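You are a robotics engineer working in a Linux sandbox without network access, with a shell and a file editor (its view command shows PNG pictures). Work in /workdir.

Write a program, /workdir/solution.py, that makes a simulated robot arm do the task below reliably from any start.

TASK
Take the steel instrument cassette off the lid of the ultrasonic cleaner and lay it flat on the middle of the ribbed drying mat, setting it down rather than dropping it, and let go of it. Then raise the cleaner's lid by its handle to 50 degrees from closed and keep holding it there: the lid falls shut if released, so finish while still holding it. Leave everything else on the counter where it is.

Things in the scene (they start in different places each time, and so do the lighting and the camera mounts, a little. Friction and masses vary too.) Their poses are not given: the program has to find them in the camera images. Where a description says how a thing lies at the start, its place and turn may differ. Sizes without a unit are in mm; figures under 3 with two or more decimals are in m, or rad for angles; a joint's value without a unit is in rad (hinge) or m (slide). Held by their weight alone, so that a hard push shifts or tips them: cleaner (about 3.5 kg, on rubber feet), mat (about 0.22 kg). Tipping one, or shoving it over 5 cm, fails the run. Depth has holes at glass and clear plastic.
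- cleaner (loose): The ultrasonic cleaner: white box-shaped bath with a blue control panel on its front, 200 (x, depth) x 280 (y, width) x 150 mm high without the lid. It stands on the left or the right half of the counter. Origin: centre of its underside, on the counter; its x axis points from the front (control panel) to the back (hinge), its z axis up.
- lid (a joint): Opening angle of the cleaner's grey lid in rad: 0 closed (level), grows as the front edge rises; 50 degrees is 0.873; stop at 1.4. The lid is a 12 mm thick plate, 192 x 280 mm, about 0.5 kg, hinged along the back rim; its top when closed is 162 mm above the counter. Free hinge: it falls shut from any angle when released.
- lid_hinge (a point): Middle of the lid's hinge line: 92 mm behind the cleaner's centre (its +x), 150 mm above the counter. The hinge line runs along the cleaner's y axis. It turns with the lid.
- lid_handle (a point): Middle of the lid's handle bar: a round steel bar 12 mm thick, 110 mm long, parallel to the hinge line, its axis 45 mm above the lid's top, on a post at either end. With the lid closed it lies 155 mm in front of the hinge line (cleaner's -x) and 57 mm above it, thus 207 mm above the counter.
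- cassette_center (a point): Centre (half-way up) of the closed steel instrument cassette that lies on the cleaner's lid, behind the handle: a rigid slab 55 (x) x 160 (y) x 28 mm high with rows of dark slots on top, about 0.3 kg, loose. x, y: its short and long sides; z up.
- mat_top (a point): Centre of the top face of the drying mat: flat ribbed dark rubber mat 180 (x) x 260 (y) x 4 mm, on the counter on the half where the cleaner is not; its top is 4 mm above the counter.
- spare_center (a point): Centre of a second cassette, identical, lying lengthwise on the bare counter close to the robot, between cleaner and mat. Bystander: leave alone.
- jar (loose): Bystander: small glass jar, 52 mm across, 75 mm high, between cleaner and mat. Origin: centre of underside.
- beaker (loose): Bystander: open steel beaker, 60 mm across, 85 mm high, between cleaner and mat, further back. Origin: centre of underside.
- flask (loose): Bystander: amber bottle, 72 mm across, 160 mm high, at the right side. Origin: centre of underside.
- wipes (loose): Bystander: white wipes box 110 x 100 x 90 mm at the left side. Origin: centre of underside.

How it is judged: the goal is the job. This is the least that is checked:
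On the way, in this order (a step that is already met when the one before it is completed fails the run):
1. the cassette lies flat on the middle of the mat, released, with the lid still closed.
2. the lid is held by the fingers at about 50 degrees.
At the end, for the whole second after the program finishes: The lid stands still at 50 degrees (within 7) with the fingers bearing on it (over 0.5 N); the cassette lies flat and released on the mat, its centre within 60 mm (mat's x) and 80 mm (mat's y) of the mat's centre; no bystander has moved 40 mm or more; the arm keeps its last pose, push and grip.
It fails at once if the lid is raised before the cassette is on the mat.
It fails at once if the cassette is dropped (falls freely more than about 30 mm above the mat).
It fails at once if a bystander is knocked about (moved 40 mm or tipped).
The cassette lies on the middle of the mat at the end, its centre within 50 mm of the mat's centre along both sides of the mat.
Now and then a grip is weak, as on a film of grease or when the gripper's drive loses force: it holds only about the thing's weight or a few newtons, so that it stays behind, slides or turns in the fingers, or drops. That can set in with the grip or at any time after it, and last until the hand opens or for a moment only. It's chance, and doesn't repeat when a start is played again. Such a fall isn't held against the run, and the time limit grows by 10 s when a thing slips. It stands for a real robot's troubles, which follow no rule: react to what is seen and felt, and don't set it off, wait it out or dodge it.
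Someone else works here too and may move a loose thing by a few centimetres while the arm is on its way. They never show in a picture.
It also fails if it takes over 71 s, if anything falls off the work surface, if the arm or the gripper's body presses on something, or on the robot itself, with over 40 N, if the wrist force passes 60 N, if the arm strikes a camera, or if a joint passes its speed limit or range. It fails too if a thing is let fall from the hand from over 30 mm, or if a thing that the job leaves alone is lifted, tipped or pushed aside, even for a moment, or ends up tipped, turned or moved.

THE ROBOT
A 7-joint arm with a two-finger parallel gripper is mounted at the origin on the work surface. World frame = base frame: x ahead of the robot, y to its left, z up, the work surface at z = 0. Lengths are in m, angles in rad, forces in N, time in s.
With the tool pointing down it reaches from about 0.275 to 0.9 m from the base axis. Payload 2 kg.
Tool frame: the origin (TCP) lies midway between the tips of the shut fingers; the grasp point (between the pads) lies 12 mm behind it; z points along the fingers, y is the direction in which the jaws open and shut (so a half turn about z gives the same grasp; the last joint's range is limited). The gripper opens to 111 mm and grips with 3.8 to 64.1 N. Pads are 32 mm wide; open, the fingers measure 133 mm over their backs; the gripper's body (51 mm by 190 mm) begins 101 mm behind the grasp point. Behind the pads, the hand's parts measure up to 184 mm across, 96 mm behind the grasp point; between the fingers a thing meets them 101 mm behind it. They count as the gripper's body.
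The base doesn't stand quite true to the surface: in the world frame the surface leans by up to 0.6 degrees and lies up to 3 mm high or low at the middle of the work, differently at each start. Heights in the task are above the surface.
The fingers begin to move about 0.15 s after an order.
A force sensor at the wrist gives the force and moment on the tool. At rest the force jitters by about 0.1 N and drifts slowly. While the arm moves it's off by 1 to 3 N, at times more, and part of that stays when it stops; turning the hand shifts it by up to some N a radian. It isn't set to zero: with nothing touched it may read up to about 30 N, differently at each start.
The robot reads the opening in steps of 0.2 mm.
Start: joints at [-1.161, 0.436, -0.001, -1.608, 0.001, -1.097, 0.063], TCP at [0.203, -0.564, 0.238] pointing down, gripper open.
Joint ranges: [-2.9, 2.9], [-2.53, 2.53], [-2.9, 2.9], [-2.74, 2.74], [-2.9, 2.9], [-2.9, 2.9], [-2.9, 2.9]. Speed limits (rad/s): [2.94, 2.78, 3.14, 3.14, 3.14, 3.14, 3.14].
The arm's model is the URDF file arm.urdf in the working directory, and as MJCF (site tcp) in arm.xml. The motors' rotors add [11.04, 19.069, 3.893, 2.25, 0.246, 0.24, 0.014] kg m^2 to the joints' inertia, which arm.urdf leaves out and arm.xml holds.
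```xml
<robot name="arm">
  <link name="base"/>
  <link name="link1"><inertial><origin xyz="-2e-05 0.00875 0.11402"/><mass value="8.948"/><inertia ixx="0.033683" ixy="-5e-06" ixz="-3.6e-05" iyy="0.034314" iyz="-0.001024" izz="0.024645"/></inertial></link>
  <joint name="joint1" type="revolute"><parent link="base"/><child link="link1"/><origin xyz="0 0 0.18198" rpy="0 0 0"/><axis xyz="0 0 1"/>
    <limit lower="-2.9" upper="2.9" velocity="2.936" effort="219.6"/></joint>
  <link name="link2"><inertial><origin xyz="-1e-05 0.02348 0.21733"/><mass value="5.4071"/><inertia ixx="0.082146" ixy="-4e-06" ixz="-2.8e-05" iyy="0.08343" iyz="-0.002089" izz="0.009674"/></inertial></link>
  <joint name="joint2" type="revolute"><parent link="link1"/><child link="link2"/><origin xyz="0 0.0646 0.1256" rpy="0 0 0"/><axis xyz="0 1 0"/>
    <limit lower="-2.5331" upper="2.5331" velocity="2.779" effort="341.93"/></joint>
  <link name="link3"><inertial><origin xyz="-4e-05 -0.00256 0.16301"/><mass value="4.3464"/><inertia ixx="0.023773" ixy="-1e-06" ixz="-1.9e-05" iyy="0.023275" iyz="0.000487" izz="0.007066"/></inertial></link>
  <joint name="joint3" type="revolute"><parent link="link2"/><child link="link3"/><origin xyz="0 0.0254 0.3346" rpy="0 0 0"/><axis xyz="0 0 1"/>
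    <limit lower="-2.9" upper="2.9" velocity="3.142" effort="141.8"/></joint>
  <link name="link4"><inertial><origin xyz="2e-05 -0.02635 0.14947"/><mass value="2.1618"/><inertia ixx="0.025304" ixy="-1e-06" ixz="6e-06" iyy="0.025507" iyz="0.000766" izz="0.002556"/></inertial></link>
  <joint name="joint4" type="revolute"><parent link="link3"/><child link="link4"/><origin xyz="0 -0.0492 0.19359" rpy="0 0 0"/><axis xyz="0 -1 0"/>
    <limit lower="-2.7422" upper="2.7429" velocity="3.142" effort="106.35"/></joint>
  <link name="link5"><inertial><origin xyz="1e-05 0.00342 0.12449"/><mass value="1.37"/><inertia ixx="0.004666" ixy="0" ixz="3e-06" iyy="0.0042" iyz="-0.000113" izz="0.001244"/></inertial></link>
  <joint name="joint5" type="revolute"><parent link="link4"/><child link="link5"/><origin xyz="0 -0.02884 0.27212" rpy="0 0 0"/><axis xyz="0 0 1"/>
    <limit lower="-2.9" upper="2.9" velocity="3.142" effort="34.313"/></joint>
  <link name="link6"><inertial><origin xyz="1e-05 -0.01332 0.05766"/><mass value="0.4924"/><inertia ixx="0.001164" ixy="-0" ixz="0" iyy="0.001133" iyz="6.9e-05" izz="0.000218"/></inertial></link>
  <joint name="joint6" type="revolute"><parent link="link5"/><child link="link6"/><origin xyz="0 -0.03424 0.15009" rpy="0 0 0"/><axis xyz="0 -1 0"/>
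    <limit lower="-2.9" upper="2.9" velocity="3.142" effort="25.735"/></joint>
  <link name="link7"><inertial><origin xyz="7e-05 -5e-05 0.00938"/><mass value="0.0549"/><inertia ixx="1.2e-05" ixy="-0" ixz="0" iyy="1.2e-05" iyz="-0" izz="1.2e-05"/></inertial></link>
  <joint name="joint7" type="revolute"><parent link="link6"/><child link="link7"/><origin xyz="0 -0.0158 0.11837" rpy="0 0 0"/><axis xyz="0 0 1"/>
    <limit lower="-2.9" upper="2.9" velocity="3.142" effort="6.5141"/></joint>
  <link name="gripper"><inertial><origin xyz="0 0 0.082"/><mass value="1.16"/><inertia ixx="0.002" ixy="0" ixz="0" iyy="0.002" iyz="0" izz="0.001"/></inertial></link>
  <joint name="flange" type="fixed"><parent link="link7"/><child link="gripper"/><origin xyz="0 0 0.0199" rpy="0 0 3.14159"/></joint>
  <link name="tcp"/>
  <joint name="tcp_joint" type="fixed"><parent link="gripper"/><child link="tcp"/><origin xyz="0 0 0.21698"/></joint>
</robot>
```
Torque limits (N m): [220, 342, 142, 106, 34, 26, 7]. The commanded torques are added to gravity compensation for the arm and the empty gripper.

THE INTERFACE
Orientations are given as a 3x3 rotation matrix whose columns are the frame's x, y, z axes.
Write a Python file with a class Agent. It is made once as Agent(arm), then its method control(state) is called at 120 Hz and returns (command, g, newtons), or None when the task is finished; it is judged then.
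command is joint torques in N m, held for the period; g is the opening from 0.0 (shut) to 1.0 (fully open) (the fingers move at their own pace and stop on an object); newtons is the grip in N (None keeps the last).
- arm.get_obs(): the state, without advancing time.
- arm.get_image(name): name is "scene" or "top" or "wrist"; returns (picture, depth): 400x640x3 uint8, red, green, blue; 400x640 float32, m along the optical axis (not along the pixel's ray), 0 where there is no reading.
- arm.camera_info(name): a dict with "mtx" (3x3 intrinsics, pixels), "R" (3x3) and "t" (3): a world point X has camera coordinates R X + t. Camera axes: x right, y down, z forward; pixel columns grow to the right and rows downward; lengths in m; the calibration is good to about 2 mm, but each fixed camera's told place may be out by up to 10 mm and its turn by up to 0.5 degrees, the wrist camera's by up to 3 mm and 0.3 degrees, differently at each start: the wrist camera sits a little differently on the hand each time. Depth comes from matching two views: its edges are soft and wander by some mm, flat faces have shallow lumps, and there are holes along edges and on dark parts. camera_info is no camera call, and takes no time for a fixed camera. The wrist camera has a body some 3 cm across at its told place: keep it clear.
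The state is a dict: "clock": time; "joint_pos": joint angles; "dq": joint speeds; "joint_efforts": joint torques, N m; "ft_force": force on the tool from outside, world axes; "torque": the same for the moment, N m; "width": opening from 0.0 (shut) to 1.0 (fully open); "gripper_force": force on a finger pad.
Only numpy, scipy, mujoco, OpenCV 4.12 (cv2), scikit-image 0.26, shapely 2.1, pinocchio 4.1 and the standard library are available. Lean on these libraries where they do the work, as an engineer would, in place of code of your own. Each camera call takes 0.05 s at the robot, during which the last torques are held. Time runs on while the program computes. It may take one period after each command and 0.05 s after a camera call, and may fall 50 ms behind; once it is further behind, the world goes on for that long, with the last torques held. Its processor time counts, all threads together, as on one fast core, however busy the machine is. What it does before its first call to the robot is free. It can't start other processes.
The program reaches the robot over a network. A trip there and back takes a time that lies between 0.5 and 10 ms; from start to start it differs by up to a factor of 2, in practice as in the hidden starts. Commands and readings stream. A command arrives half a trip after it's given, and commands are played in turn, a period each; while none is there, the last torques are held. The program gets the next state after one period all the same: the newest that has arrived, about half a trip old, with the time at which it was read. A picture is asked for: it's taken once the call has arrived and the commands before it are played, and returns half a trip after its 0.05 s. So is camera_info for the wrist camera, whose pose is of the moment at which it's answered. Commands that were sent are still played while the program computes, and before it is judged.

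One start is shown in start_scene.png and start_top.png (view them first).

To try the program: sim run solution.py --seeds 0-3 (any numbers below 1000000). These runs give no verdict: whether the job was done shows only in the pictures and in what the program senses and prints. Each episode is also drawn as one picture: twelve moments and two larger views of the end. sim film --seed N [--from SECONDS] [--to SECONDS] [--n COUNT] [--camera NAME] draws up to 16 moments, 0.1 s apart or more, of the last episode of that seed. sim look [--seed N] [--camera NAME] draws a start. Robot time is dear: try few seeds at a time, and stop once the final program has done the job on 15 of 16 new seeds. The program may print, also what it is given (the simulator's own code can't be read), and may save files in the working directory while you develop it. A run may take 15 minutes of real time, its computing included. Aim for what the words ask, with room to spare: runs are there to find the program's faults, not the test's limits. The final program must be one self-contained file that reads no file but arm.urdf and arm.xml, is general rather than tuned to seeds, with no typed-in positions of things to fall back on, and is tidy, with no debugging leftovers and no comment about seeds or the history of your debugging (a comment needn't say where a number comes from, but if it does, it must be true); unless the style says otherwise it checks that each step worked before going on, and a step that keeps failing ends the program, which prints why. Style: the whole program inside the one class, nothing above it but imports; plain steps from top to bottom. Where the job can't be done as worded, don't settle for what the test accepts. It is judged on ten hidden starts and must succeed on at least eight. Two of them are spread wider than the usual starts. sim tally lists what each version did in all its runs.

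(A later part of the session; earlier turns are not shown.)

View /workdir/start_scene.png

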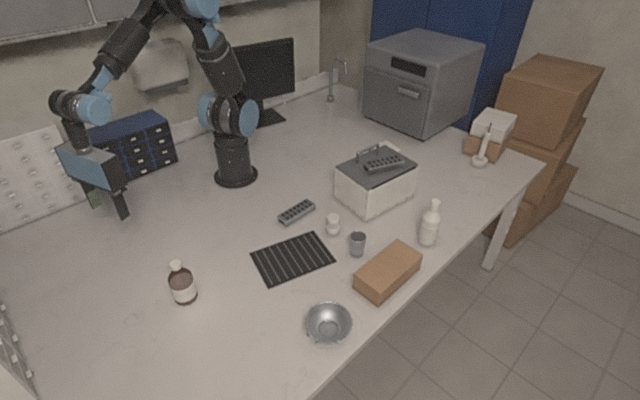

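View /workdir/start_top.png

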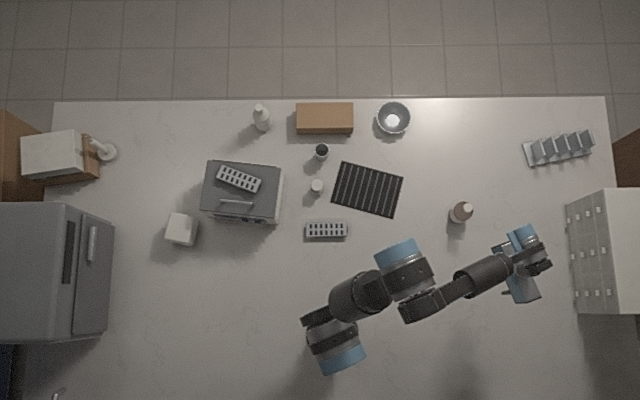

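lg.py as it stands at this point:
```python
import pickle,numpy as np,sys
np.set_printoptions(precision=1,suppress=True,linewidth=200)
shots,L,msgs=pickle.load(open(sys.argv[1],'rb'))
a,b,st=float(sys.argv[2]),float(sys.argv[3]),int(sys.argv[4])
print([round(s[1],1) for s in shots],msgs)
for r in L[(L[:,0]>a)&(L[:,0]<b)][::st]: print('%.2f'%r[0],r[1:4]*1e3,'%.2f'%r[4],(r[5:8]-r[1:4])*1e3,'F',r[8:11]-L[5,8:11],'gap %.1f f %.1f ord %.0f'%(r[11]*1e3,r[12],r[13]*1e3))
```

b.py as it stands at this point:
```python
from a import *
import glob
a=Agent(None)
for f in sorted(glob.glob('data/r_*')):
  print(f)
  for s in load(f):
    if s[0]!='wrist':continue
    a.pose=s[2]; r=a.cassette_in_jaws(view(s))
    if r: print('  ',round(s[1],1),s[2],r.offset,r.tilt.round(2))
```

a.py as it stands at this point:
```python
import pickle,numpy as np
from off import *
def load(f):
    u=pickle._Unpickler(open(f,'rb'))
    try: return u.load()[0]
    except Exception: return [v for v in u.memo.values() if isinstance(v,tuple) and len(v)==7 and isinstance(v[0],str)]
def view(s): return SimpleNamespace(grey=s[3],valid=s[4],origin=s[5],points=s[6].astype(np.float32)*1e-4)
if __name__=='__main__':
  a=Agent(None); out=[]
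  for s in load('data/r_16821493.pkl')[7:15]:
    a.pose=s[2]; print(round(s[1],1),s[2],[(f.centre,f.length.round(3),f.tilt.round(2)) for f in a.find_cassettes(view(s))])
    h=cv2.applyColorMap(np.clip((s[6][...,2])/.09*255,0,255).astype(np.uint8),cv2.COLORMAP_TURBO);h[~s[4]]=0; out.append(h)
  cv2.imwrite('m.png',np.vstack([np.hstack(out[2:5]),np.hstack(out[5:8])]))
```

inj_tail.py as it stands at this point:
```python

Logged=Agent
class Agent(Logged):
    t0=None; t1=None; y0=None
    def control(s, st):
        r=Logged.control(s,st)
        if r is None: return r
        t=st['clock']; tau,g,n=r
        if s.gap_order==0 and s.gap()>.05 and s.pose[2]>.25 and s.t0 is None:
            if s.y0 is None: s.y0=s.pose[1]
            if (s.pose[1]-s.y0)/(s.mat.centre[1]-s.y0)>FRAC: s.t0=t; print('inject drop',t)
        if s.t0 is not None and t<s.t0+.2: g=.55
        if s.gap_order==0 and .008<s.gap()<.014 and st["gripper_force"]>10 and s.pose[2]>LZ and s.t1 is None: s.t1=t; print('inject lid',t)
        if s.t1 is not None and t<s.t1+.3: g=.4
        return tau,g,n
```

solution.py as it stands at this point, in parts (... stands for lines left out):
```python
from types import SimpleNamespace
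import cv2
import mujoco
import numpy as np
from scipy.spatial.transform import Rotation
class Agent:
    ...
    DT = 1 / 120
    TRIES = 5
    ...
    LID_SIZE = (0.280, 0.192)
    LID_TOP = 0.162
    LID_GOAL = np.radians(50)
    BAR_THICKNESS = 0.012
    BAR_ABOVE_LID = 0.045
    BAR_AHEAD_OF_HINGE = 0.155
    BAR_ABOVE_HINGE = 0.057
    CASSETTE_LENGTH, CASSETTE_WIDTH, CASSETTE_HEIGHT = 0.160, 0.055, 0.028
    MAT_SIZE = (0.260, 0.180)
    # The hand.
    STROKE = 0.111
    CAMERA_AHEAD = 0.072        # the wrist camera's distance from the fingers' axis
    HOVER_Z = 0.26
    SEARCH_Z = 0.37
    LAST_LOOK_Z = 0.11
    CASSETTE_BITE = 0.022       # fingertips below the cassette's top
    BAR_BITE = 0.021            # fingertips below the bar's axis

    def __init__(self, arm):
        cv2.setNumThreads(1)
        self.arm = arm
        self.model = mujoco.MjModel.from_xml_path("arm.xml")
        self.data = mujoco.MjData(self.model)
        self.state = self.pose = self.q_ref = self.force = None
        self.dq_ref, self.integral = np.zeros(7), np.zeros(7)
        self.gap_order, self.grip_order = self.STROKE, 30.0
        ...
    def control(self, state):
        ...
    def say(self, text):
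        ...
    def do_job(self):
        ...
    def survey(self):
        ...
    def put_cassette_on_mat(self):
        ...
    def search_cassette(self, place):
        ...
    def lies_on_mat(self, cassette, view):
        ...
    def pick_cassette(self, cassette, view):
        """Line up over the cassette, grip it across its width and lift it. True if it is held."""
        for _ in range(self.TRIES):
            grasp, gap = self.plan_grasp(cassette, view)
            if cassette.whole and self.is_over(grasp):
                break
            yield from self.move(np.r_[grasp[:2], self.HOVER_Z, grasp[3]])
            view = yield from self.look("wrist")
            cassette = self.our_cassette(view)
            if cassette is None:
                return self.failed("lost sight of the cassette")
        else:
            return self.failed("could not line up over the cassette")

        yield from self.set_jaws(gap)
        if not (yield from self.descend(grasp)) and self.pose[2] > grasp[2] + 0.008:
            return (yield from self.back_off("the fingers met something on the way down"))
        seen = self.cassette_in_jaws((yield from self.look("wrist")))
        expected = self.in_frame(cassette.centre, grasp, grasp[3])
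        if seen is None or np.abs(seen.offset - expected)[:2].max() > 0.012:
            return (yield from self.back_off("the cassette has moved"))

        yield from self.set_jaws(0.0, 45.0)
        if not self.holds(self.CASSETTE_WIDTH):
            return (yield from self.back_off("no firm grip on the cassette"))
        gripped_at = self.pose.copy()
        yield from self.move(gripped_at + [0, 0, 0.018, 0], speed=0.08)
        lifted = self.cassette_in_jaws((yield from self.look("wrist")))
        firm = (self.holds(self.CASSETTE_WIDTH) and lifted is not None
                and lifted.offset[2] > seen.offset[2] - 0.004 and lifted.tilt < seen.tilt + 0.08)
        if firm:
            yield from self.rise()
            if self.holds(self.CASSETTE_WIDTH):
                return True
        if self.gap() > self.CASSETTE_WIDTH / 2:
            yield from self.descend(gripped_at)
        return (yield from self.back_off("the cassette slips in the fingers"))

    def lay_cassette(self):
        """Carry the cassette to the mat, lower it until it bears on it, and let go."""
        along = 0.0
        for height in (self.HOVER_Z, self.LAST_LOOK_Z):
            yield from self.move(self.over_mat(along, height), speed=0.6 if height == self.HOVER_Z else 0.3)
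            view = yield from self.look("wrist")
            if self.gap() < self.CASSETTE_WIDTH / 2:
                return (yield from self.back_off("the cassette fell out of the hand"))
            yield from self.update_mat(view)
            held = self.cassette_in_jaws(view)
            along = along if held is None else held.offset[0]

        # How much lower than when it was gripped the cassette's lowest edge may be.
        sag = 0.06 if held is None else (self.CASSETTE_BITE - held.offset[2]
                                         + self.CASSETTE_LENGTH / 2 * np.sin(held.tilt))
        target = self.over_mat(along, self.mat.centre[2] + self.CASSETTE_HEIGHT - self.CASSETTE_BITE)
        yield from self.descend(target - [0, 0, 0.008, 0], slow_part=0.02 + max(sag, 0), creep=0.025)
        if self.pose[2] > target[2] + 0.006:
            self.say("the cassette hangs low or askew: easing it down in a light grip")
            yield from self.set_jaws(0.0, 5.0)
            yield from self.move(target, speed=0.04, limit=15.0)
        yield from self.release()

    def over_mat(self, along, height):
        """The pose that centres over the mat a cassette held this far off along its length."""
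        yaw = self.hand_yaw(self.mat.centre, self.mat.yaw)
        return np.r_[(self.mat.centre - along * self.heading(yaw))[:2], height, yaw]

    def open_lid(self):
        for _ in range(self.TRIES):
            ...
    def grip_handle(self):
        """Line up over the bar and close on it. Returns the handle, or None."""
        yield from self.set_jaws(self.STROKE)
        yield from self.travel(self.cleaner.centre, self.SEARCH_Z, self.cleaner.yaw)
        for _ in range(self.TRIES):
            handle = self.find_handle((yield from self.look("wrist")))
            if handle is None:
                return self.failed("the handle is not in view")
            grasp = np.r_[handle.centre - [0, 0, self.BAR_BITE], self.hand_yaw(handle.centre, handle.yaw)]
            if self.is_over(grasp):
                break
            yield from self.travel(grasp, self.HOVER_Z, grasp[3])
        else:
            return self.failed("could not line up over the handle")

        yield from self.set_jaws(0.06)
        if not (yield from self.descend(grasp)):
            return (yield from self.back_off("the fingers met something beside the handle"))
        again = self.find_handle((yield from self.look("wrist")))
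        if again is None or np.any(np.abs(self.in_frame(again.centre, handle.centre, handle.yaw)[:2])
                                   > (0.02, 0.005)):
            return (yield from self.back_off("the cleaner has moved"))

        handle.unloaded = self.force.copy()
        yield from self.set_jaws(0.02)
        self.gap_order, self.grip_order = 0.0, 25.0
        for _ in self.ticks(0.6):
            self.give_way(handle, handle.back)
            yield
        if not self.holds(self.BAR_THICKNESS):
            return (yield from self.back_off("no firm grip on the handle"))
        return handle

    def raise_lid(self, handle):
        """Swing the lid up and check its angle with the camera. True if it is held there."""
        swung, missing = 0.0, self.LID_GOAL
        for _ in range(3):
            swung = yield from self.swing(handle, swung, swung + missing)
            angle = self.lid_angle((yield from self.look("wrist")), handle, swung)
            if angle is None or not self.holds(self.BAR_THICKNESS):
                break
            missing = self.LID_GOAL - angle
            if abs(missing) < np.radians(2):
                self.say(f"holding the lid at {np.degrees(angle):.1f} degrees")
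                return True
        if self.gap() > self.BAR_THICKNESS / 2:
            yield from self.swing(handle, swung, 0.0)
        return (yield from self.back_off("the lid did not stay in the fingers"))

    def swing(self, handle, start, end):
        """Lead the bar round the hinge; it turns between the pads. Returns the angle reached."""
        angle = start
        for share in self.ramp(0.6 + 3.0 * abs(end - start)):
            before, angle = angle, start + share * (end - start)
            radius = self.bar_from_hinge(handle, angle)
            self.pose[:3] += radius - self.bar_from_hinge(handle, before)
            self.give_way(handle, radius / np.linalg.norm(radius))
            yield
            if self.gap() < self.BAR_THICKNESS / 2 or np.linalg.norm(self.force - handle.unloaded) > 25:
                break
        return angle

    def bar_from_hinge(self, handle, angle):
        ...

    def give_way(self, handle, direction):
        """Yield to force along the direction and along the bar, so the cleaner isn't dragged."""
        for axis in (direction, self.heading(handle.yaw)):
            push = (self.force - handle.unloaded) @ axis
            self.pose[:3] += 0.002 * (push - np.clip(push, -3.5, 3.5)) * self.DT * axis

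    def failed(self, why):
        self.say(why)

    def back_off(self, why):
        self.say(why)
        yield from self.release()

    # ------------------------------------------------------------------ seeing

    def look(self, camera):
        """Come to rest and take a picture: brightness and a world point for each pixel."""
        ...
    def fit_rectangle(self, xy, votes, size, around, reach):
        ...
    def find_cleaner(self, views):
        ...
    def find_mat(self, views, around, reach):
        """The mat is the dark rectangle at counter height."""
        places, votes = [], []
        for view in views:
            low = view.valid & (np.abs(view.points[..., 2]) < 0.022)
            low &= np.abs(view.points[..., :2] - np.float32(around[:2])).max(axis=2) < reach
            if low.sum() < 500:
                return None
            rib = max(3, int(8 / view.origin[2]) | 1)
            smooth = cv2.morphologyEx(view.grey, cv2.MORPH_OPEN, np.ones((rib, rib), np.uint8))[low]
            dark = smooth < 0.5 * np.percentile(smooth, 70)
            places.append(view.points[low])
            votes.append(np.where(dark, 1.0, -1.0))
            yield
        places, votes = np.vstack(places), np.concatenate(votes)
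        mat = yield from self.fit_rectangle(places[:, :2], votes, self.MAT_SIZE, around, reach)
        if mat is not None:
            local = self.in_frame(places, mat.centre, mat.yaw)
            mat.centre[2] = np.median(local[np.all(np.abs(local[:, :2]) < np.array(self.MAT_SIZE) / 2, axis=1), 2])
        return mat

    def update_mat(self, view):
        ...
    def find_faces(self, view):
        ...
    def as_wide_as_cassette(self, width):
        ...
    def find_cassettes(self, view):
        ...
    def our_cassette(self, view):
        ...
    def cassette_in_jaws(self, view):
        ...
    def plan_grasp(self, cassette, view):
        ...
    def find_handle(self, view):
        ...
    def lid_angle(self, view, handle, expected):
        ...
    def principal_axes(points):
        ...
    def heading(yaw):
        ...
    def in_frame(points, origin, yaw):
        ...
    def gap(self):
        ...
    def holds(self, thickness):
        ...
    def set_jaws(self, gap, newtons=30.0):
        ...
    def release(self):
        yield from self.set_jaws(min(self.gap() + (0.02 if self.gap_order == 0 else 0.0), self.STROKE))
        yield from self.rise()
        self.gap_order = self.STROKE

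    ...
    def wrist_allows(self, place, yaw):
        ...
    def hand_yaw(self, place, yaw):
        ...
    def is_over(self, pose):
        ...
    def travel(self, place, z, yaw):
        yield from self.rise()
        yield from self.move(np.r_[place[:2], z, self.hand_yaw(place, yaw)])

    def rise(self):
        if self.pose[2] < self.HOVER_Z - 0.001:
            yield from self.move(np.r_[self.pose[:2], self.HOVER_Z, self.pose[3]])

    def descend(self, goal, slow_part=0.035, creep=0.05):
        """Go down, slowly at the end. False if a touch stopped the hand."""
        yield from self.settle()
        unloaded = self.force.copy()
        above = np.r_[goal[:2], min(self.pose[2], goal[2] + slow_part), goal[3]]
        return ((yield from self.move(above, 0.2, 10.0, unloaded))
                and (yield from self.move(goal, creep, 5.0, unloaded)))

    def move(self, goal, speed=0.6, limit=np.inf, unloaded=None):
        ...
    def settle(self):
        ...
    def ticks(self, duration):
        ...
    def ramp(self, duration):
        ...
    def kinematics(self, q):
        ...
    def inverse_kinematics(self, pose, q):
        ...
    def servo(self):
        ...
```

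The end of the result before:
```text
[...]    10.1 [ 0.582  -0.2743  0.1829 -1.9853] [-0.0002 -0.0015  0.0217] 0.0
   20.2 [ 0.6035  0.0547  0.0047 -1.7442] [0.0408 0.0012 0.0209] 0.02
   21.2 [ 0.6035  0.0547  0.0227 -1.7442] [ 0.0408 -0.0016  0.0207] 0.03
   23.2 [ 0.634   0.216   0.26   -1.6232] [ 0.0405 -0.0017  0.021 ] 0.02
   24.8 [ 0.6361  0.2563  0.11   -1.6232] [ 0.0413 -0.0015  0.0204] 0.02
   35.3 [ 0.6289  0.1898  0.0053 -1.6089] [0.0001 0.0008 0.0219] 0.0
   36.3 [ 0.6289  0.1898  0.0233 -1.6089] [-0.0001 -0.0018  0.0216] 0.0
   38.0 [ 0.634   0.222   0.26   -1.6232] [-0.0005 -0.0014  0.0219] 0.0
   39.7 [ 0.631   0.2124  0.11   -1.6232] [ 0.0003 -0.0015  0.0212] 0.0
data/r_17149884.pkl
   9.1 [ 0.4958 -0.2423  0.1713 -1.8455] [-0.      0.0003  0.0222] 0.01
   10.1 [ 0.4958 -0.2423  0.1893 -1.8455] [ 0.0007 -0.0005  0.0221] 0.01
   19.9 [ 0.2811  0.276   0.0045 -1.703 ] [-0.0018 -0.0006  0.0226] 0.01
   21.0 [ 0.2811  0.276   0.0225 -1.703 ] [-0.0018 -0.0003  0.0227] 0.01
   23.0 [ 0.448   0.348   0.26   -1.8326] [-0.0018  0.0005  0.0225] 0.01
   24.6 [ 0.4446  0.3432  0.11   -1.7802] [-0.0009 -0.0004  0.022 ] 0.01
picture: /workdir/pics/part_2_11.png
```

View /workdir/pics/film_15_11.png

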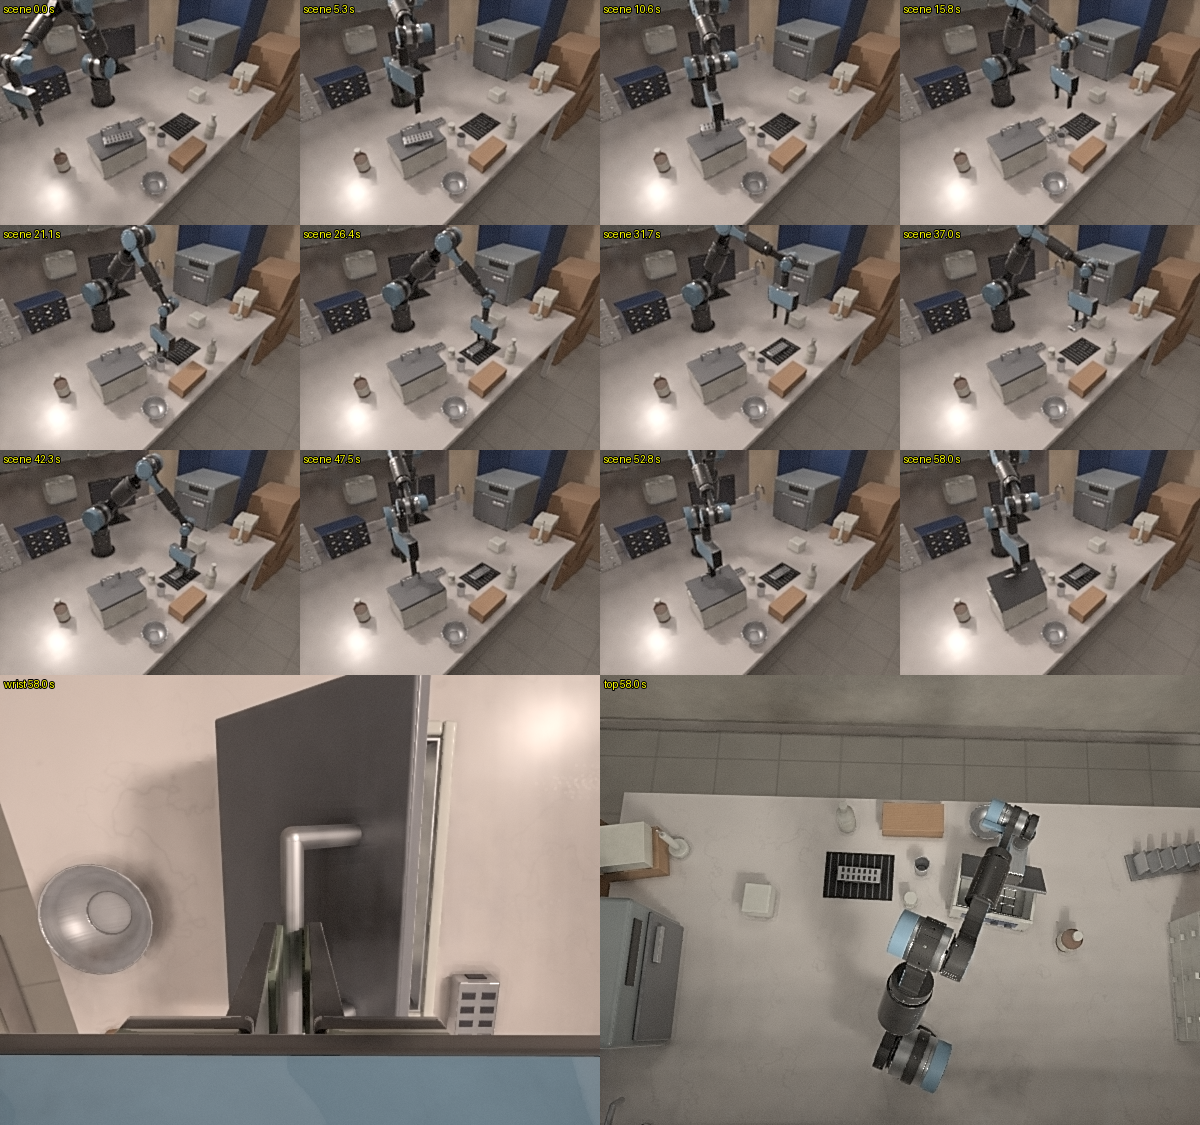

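```bash
cd /workdir; python - <<'E'
s=open('solution.py').read()
def rep(a,b,n=1):
    global s
    assert s.count(a)==n,a
    s=s.replace(a,b)
rep('''        along = 0.0
        for height in (self.HOVER_Z, self.LAST_LOOK_Z):
            yield from self.move(self.over_mat(along, height), speed=0.6 if height == self.HOVER_Z else 0.3)
''','''        along = 0.0
        for height, speed in ((self.HOVER_Z, 0.6), (self.LAST_LOOK_Z, 0.3)):
            # A little past the middle, so that the mat's end is in the picture.
            yield from self.move(self.over_mat(0.03, height), speed)
''')
rep('self.over_mat(along, self.mat','self.over_mat(-along, self.mat')
rep('''    def over_mat(self, along, height):
        """The pose that centres over the mat a cassette held this far off along its length."""''','''    def over_mat(self, ahead, height):
        """The hand's pose in line with the mat, this far ahead of its centre."""''')
rep('self.mat.centre - along * self.heading(yaw)','self.mat.centre + ahead * self.heading(yaw)')
rep('''            rib = max(3, int(8 / view.origin[2]) | 1)
            smooth = cv2.morphologyEx(view.grey, cv2.MORPH_OPEN, np.ones((rib, rib), np.uint8))[low]
            dark = smooth < 0.5 * np.percentile(smooth, 70)
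''','''            over_a_rib = np.ones((max(3, int(5 / view.origin[2]) | 1),) * 2, np.uint8)
            ribless = cv2.morphologyEx(view.grey, cv2.MORPH_OPEN, over_a_rib)[low]
            dark = ribless < 0.5 * np.percentile(ribless, 70)
''')
rep('''        swung, missing = 0.0, self.LID_GOAL
        for _ in range(3):
            swung = yield from self.swing(handle, swung, swung + missing)
            angle = self.lid_angle((yield from self.look("wrist")), handle, swung)
            if angle is None or not self.holds(self.BAR_THICKNESS):
                break
            missing = self.LID_GOAL - angle
            if abs(missing) < np.radians(2):
''','''        angle = 0.0
        for _ in range(3):
            angle = yield from self.swing(handle, angle, self.LID_GOAL)
            measured = self.lid_angle((yield from self.look("wrist")), handle, angle)
            if measured is None or not self.holds(self.BAR_THICKNESS):
                break
            angle = measured
            if abs(angle - self.LID_GOAL) < np.radians(2):
''')
rep('self.swing(handle, swung, 0.0)','self.swing(handle, angle, 0.0)')
rep('handle.unloaded) > 25','handle.unloaded) > 20')
rep('self.gap_order, self.grip_order = 0.0, 25.0','self.gap_order, self.grip_order = 0.0, self.BAR_GRIP')
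rep('self.set_jaws(0.0, 45.0)','self.set_jaws(0.0, self.CASSETTE_GRIP)')
rep('''    BAR_BITE = 0.021            # fingertips below the bar's axis
''','''    BAR_BITE = 0.021            # fingertips below the bar's axis
    CASSETTE_GRIP = 45.0
    BAR_GRIP = 16.0             # light enough for the bar to turn between the pads
''')
rep('0.002 * (push - np.clip(push, -3.5, 3.5))','0.003 * (push - np.clip(push, -3.0, 3.0))')
rep('slow_part=0.035','slow_part=0.05')
rep('''    def failed(self, why):
        self.say(why)

''','')
s=s.replace('self.failed(','self.say(')
rep('''    def back_off(self, why):
''','''    def back_off(self, why):
        """End a failed attempt: say why, let go and rise."""
''')
rep('''            mat.centre[2] = np.median(local[np.all(np.abs(local[:, :2]) < np.array(self.MAT_SIZE) / 2, axis=1), 2])
''','''            on_mat = np.all(np.abs(local[:, :2]) < np.array(self.MAT_SIZE) / 2, axis=1)
            mat.centre[2] = np.median(places[on_mat, 2])
''')
rep('''        yield from self.set_jaws(min(self.gap() + (0.02 if self.gap_order == 0 else 0.0), self.STROKE))
''','''        """Open just enough to come away between close neighbours, rise, then open fully."""
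        if self.gap_order == 0:
            yield from self.set_jaws(min(self.gap() + 0.018, self.STROKE))
''')
open('solution.py','w').write(s)
E
cat > inj2.py <<'E'

Logged=Agent
class Agent(Logged):
    t1=None; weak=0
    def control(s, st):
        r=Logged.control(s,st)
        if r is None: return r
        t=st['clock']; tau,g,n=r
        # first cassette grip feeble until the hand opens
        if s.weak==0 and s.gap_order==0 and st['gripper_force']>30 and s.pose[2]>.2: s.weak=1; print('inject weak',t)
        if s.weak==1:
            n=3.8
            if s.gap_order>0: s.weak=2
        if s.gap_order==0 and .008<s.gap()<.014 and st["gripper_force"]>10 and s.pose[2]>.196 and s.t1 is None: s.t1=t; print('inject lid',t)
        if s.t1 is not None and t<s.t1+.9: g=.9
        return tau,g,n
E
rm data/r_*; cat solution.py dbg_tail.py inj2.py > injD.py; sim run injD.py --seeds 13-14
```

```text
seed 13: ran (51.24 s)
  peaks (forces smoothed over 0.04 s; joint_speed as a share of its limit): {'wrist_N': 10.21, 'joint_speed': 0.42}; upsets: ['mat was moved 32 mm at 23.1 s']
  printed:
    inject weak 11.65
     14.5 s  the cassette slips in the fingers
     30.6 s  cassette is [12. -4. 28.] mm from the mat's centre
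    inject lid 38.225
     39.8 s  the lid did not stay in the fingers
     49.9 s  holding the lid at 49.4 degrees
    data/r_17340141.pkl cleaner namespace(centre=array([0.487, 0.201, 0.   ]), yaw=np.float64(1.8325957145940461)) mat namespace(centre=array([ 0.451     , -0.309     ,  0.00441355]), yaw=np.float64(1.5184364492350666)) spare [0.30533179 0.05332193 0.0303701 ]
seed 14: ran (57.92 s)
  peaks (forces smoothed over 0.04 s; joint_speed as a share of its limit): {'wrist_N': 10.23, 'joint_speed': 0.53}
  printed:
    inject weak 10.75
     13.6 s  the cassette slips in the fingers
     21.3 s  the cassette slips in the fingers
     37.6 s  cassette is [-4.  3. 28.] mm from the mat's centre
    inject lid 45.0667
     46.7 s  the lid did not stay in the fingers
     56.6 s  holding the lid at 49.0 degrees
    data/r_17355984.pkl cleaner namespace(centre=array([ 0.493, -0.159,  0.   ]), yaw=np.float64(1.8325957145940461)) mat namespace(centre=array([0.52      , 0.312     , 0.00427628]), yaw=np.float64(1.6755160819145565)) spare [0.31920535 0.00745216 0.02805784]
seed 13 drawn, picture: /workdir/pics/film_18_13.png
seed 14 drawn, picture: /workdir/pics/film_18_14.png
2 run
```

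```bash
cd /workdir; python lg.py data/r_17355984.pkl 19 22 8; python lg.py data/r_17355984.pkl 53 57 20; python b.py; cat > c.py <<'E'
from a import *
a=Agent(None); out=[]
a.mat=SimpleNamespace(centre=np.array([.45,-.3,0]))
for s in load('data/r_17340141.pkl'):
    if s[0]=='wrist' and 20<s[1]<31 and s[2][1]<0:
        a.pose=s[2]; m=run(a.find_mat([view(s)],a.mat.centre,.3)); print(s[1],s[2],m); out.append(s[3])
cv2.imwrite('m.png',np.hstack(out))
E
python c.py
```

View /workdir/m.png

```text
[0.2, 0.3, 4.3, 5.6, 6.5, 9.6, 10.6, 15.5, 16.7, 19.7, 20.8, 23.2, 24.4, 27.4, 28.4, 30.6, 32.3, 37.1, 39.2, 40.1, 43.2, 46.7, 48.1, 49.0, 52.0, 56.6] [(13.5667, 'the cassette slips in the fingers'), (21.3, 'the cassette slips in the fingers'), (37.575, "cassette is [-4.  3. 28.] mm from the mat's centre"), (46.6667, 'the lid did not stay in the fingers'), (56.6167, 'holding the lid at 49.0 degrees')]
19.01 [ 512.7 -175.1  177.3] -1.21 [-0.1 -0.1  0.6] F [-0.3  0.  -0.2] gap 85.0 f 0.0 ord 85
19.07 [ 512.7 -175.1  175.2] -1.21 [-0.  -0.1  0.5] F [ 0.2  0.  -0.5] gap 85.0 f 0.0 ord 85
19.14 [ 512.7 -175.1  173.4] -1.21 [-0.1 -0.1  0.5] F [-0.2 -0.   0. ] gap 85.0 f 0.0 ord 85
19.21 [ 512.7 -175.1  172. ] -1.21 [-0.  -0.1  0.4] F [ 0.  -0.2 -0.5] gap 85.0 f 0.0 ord 85
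19.27 [ 512.7 -175.1  170.9] -1.21 [-0.  -0.1  0.3] F [ 0.   0.1 -0.2] gap 85.0 f 0.0 ord 85
19.34 [ 512.7 -175.1  170.1] -1.21 [-0.  -0.1  0.2] F [-0.1  0.  -0.3] gap 85.0 f 0.0 ord 85
19.41 [ 512.7 -175.1  169.6] -1.21 [-0.  -0.1  0.1] F [0.  0.1 0.1] gap 85.0 f 0.0 ord 85
19.48 [ 512.7 -175.1  169.4] -1.21 [-0.  -0.1  0.1] F [0.  0.1 0.3] gap 85.0 f 0.0 ord 85
19.54 [ 512.7 -175.1  169.4] -1.21 [ 0.  -0.1  0. ] F [-0.1 -0.  -0. ] gap 85.0 f 0.0 ord 85
19.61 [ 512.7 -175.1  169.3] -1.21 [ 0.  -0.1  0. ] F [-0.   0.2  0.1] gap 85.0 f 0.0 ord 85
19.68 [ 512.7 -175.1  169.3] -1.21 [-0.  -0.1 -0.1] F [0.  0.2 0. ] gap 85.0 f 0.0 ord 85
19.79 [ 512.7 -175.1  169.3] -1.21 [-0.1 -0.1 -0.1] F [-0.1  0.3  0.2] gap 85.0 f 0.0 ord 0
19.86 [ 512.7 -175.1  169.3] -1.21 [-0.  -0.1 -0.1] F [ 0.1 -0.1  0. ] gap 85.0 f 0.0 ord 0
19.93 [ 512.7 -175.1  169.3] -1.21 [-0.  -0.1 -0.1] F [0.  0.2 0. ] gap 81.6 f 0.0 ord 0
19.99 [ 512.7 -175.1  169.3] -1.21 [-0.   0.  -0.1] F [-0.  -0.1 -0. ] gap 67.1 f 0.0 ord 0
20.06 [ 512.7 -175.1  169.3] -1.21 [ 0.1  0.1 -0.1] F [-1.3  0.3  0.1] gap 54.7 f 44.9 ord 0
20.12 [ 512.7 -175.1  169.3] -1.21 [ 0.1  0.1 -0.1] F [-0.6 -0.4  1.9] gap 54.7 f 44.9 ord 0
20.19 [ 512.7 -175.1  169.7] -1.21 [ 0.1  0.1 -0.4] F [-0.4 -0.7 -0.8] gap 54.7 f 44.9 ord 0
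20.26 [ 512.7 -175.1  172. ] -1.21 [ 0.1  0.2 -1.6] F [ 0.  -0.2 -4.8] gap 54.7 f 44.9 ord 0
20.32 [ 512.7 -175.1  176.4] -1.21 [ 0.3  0.2 -2.3] F [ 0.2 -0.2 -3.8] gap 54.7 f 31.6 ord 0
20.39 [ 512.7 -175.1  181.5] -1.21 [ 0.3  0.2 -2.5] F [-0.3  0.3 -2.7] gap 54.7 f 45.0 ord 0
20.46 [ 512.7 -175.1  185.5] -1.21 [ 0.3  0.2 -2.2] F [ 0.   0.  -3.4] gap 54.7 f 45.0 ord 0
20.52 [ 512.7 -175.1  187.2] -1.21 [ 0.3  0.2 -1.5] F [-0.1  0.1 -3.4] gap 54.7 f 45.0 ord 0
20.59 [ 512.7 -175.1  187.3] -1.21 [ 0.1  0.2 -0.9] F [ 0.2  0.1 -4.1] gap 54.7 f 45.0 ord 0
20.66 [ 512.7 -175.1  187.3] -1.21 [ 0.1  0.3 -0.4] F [ 0.3  0.2 -3.9] gap 54.7 f 45.0 ord 0
20.77 [ 512.7 -175.1  187.3] -1.21 [0.1 0.2 0. ] F [ 0.   0.2 -3.8] gap 54.7 f 45.0 ord 0
20.84 [ 512.7 -175.1  187.3] -1.21 [0.1 0.3 0. ] F [ 0.   0.  -3.8] gap 54.7 f 45.0 ord 0
20.91 [ 512.7 -175.1  187.3] -1.21 [0.  0.3 0.1] F [ 0.   0.1 -4. ] gap 54.7 f 45.0 ord 0
20.98 [ 512.7 -175.1  186.6] -1.21 [0.  0.3 0.8] F [ 0.3  0.2 -3.6] gap 54.7 f 45.0 ord 0
21.04 [ 512.7 -175.1  184.9] -1.21 [-0.3  0.3  1.4] F [ 0.2 -0.1 -3.3] gap 54.7 f 45.0 ord 0
21.11 [ 512.7 -175.1  182.4] -1.21 [-0.6  0.4  1.7] F [ 0.3  0.3 -3.4] gap 54.7 f 45.0 ord 0
21.18 [ 512.7 -175.1  179.4] -1.21 [-0.6  0.4  1.6] F [-0.2  0.  -3.7] gap 54.7 f 45.0 ord 0
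21.24 [ 512.7 -175.1  176.1] -1.21 [-0.5  0.4  1.5] F [-0.5  0.1 -3.8] gap 54.7 f 45.0 ord 0
21.31 [ 512.4 -174.7  174.9] -1.21 [ 0.1 -0.  -0. ] F [-4.9  2.4 20.6] gap 54.7 f 30.0 ord 73
21.38 [ 512.4 -174.7  174.9] -1.21 [ 0.2 -0.   0.2] F [-0.1 -0.4 -3.9] gap 54.7 f 30.0 ord 73
21.44 [ 512.4 -174.7  174.9] -1.21 [0.1 0.  0.1] F [ 0.  -0.   0.8] gap 54.7 f 30.0 ord 73
21.51 [ 512.4 -174.7  174.9] -1.21 [0.1 0.  0.1] F [ 0.3 -0.1 -0.1] gap 62.7 f 0.0 ord 73
21.57 [ 512.4 -174.7  174.9] -1.21 [0.  0.1 0. ] F [ 0.3  0.1 -0.3] gap 70.4 f 0.0 ord 73
21.64 [ 512.4 -174.7  174.9] -1.21 [-0.   0.1 -0. ] F [ 0.2 -0.1  0.1] gap 72.1 f 0.0 ord 73
21.71 [ 512.4 -174.7  174.9] -1.21 [ 0.   0.2 -0.1] F [ 0.1 -0.  -0.1] gap 72.7 f 0.0 ord 73
21.77 [ 512.4 -174.7  174.9] -1.21 [ 0.1  0.2 -0.1] F [ 0.4 -0.2  0. ] gap 72.7 f 0.0 ord 73
21.84 [ 512.4 -174.7  175.4] -1.21 [ 0.1  0.2 -0.3] F [ 0.2  0.2 -0.9] gap 72.7 f 0.0 ord 73
21.91 [ 512.4 -174.7  179.7] -1.21 [ 0.5  0.1 -1.5] F [ 0.5 -0.1 -2.1] gap 72.7 f 0.0 ord 73
21.98 [ 512.4 -174.7  189.9] -1.21 [ 0.8  0.  -2.7] F [ 0.6 -0.1 -1.6] gap 72.7 f 0.0 ord 73
[0.2, 0.3, 4.3, 5.6, 6.5, 9.6, 10.6, 15.5, 16.7, 19.7, 20.8, 23.2, 24.4, 27.4, 28.4, 30.6, 32.3, 37.1, 39.2, 40.1, 43.2, 46.7, 48.1, 49.0, 52.0, 56.6] [(13.5667, 'the cassette slips in the fingers'), (21.3, 'the cassette slips in the fingers'), (37.575, "cassette is [-4.  3. 28.] mm from the mat's centre"), (46.6667, 'the lid did not stay in the fingers'), (56.6167, 'holding the lid at 49.0 degrees')]
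53.01 [ 433.8 -177.   187.7] -1.36 [ 0.8  0.1 -0.1] F [-0.2  1.   2.4] gap 11.6 f 16.0 ord 0
53.17 [ 433.8 -177.   187.7] -1.36 [ 0.8  0.1 -0.1] F [0.2 0.8 2.3] gap 11.6 f 16.0 ord 0
53.34 [ 433.8 -177.   187.7] -1.36 [ 0.8  0.1 -0.2] F [1.  0.8 1.8] gap 11.6 f 16.0 ord 0
53.51 [ 434.1 -176.9  188.5] -1.36 [ 0.5  0.1 -0.8] F [ 2.   0.2 -5.1] gap 11.6 f 16.0 ord 0
53.67 [ 435.1 -176.7  190.5] -1.36 [ 0.2  0.1 -1.1] F [ 1.9 -1.  -5.7] gap 11.6 f 16.0 ord 0
53.84 [ 436.9 -176.3  194.3] -1.36 [-0.2  0.  -0.8] F [ 1.5 -1.3 -6.3] gap 11.6 f 16.0 ord 0
54.01 [ 439.7 -175.7  200.1] -1.36 [-0.7 -0.  -0.8] F [ 1.4 -1.  -5.5] gap 11.6 f 16.0 ord 0
54.17 [ 443.6 -174.9  207.8] -1.36 [-1.2 -0.1 -1. ] F [ 0.7 -1.  -5.8] gap 11.6 f 16.0 ord 0
54.34 [ 448.7 -173.8  217. ] -1.36 [-1.7 -0.1 -1.1] F [-0.1 -1.  -5.7] gap 11.6 f 16.0 ord 0
54.51 [ 455.3 -172.4  227.1] -1.36 [-2.3 -0.1 -1.2] F [-2.  -1.5 -4.8] gap 11.6 f 16.0 ord 0
54.67 [ 463.4 -170.7  237.5] -1.36 [-3.  -0.2 -1. ] F [-3.1 -1.2 -3.9] gap 11.6 f 16.0 ord 0
54.84 [ 472.6 -168.7  247.7] -1.36 [-3.5 -0.2 -0.6] F [-5.2 -1.1 -1.5] gap 11.6 f 16.0 ord 0
55.01 [ 482.3 -166.6  257.4] -1.36 [-3.9 -0.2 -0.6] F [-6.3  0.3  1. ] gap 11.6 f 16.0 ord 0
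55.17 [ 491.9 -164.5  266.4] -1.36 [-3.5 -0.1 -0.7] F [-7.9  2.   1.3] gap 11.6 f 16.0 ord 0
55.34 [ 501.  -162.2  274.1] -1.36 [-2.3 -0.2 -0.5] F [-7.6  2.2  2.6] gap 11.6 f 16.0 ord 0
55.51 [ 509.3 -160.   280.3] -1.36 [-0.8 -0.2 -0.4] F [-6.2  2.8  2.1] gap 11.6 f 16.0 ord 0
55.67 [ 516.4 -158.2  284.8] -1.36 [ 0.3 -0.2 -0.3] F [-5.9  2.3  1.6] gap 11.6 f 16.0 ord 0
55.84 [ 521.9 -156.9  287.7] -1.36 [ 0.6 -0.2 -0.2] F [-5.2  1.9  1.6] gap 11.6 f 16.0 ord 0
56.01 [ 525.6 -156.1  289.3] -1.36 [ 0.6 -0.1 -0. ] F [-5.   1.3  1.7] gap 11.6 f 16.0 ord 0
56.17 [ 527.6 -155.7  290.1] -1.36 [ 0.6 -0.1  0. ] F [-4.2  0.6  1.2] gap 11.6 f 16.0 ord 0
56.34 [ 528.3 -155.6  290.4] -1.36 [ 0.6 -0.   0. ] F [-4.2 -0.2  1. ] gap 11.6 f 16.0 ord 0
56.51 [ 528.3 -155.5  290.4] -1.36 [ 0.6 -0.   0. ] F [-4.2 -0.9  1. ] gap 11.6 f 16.0 ord 0
data/r_17340141.pkl
   10.5 [0.5254 0.2168 0.1694 1.9059] [-0.0003  0.0008  0.0218] 0.01
   11.5 [0.5254 0.2168 0.1874 1.9059] [-0.0001 -0.0018  0.0218] 0.01
   20.4 [0.5275 0.2184 0.1695 1.9106] [-0.0011  0.0007  0.0218] 0.01
   21.4 [0.5275 0.2184 0.1875 1.9106] [-0.0008 -0.0019  0.0218] 0.01
   23.6 [ 0.4766 -0.249   0.26    1.5184] [-0.0016 -0.0016  0.0219] 0.01
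   25.2 [ 0.4766 -0.249   0.11    1.5184] [-0.0007 -0.0018  0.0213] 0.01
data/r_17355984.pkl
   9.6 [ 0.5137 -0.1739  0.1694 -1.2152] [-0.0002 -0.0002  0.0217] 0.01
   10.6 [ 0.5137 -0.1739  0.1874 -1.2152] [-0.0002 -0.0009  0.0216] 0.01
   19.7 [ 0.5127 -0.1751  0.1693 -1.2055] [-0.0009  0.0002  0.0217] 0.01
   20.8 [ 0.5127 -0.1751  0.1873 -1.2055] [-0.001  -0.0008  0.0159] 0.01
   27.4 [ 0.5119 -0.1751  0.1694 -1.204 ] [-0.0009 -0.0004  0.0217] 0.01
   28.4 [ 0.5119 -0.1751  0.1874 -1.204 ] [-0.001  -0.0011  0.0216] 0.01
   30.6 [ 0.5217  0.2854  0.26   -1.4137] [-0.0011 -0.0013  0.0217] 0.01
   32.3 [ 0.5231  0.2762  0.11   -1.4661] [-0.0008 -0.0012  0.0212] 0.01
23.5917 [ 0.4766 -0.249   0.26    1.5184] None
25.225 [ 0.4766 -0.249   0.11    1.5184] namespace(centre=array([ 0.459 , -0.297 ,  0.0043]), yaw=np.float64(1.6231562043547265))
30.125 [ 0.4538 -0.2994  0.37    1.6232] namespace(centre=array([ 0.453 , -0.309 ,  0.0044]), yaw=np.float64(1.5184364492350666))
```

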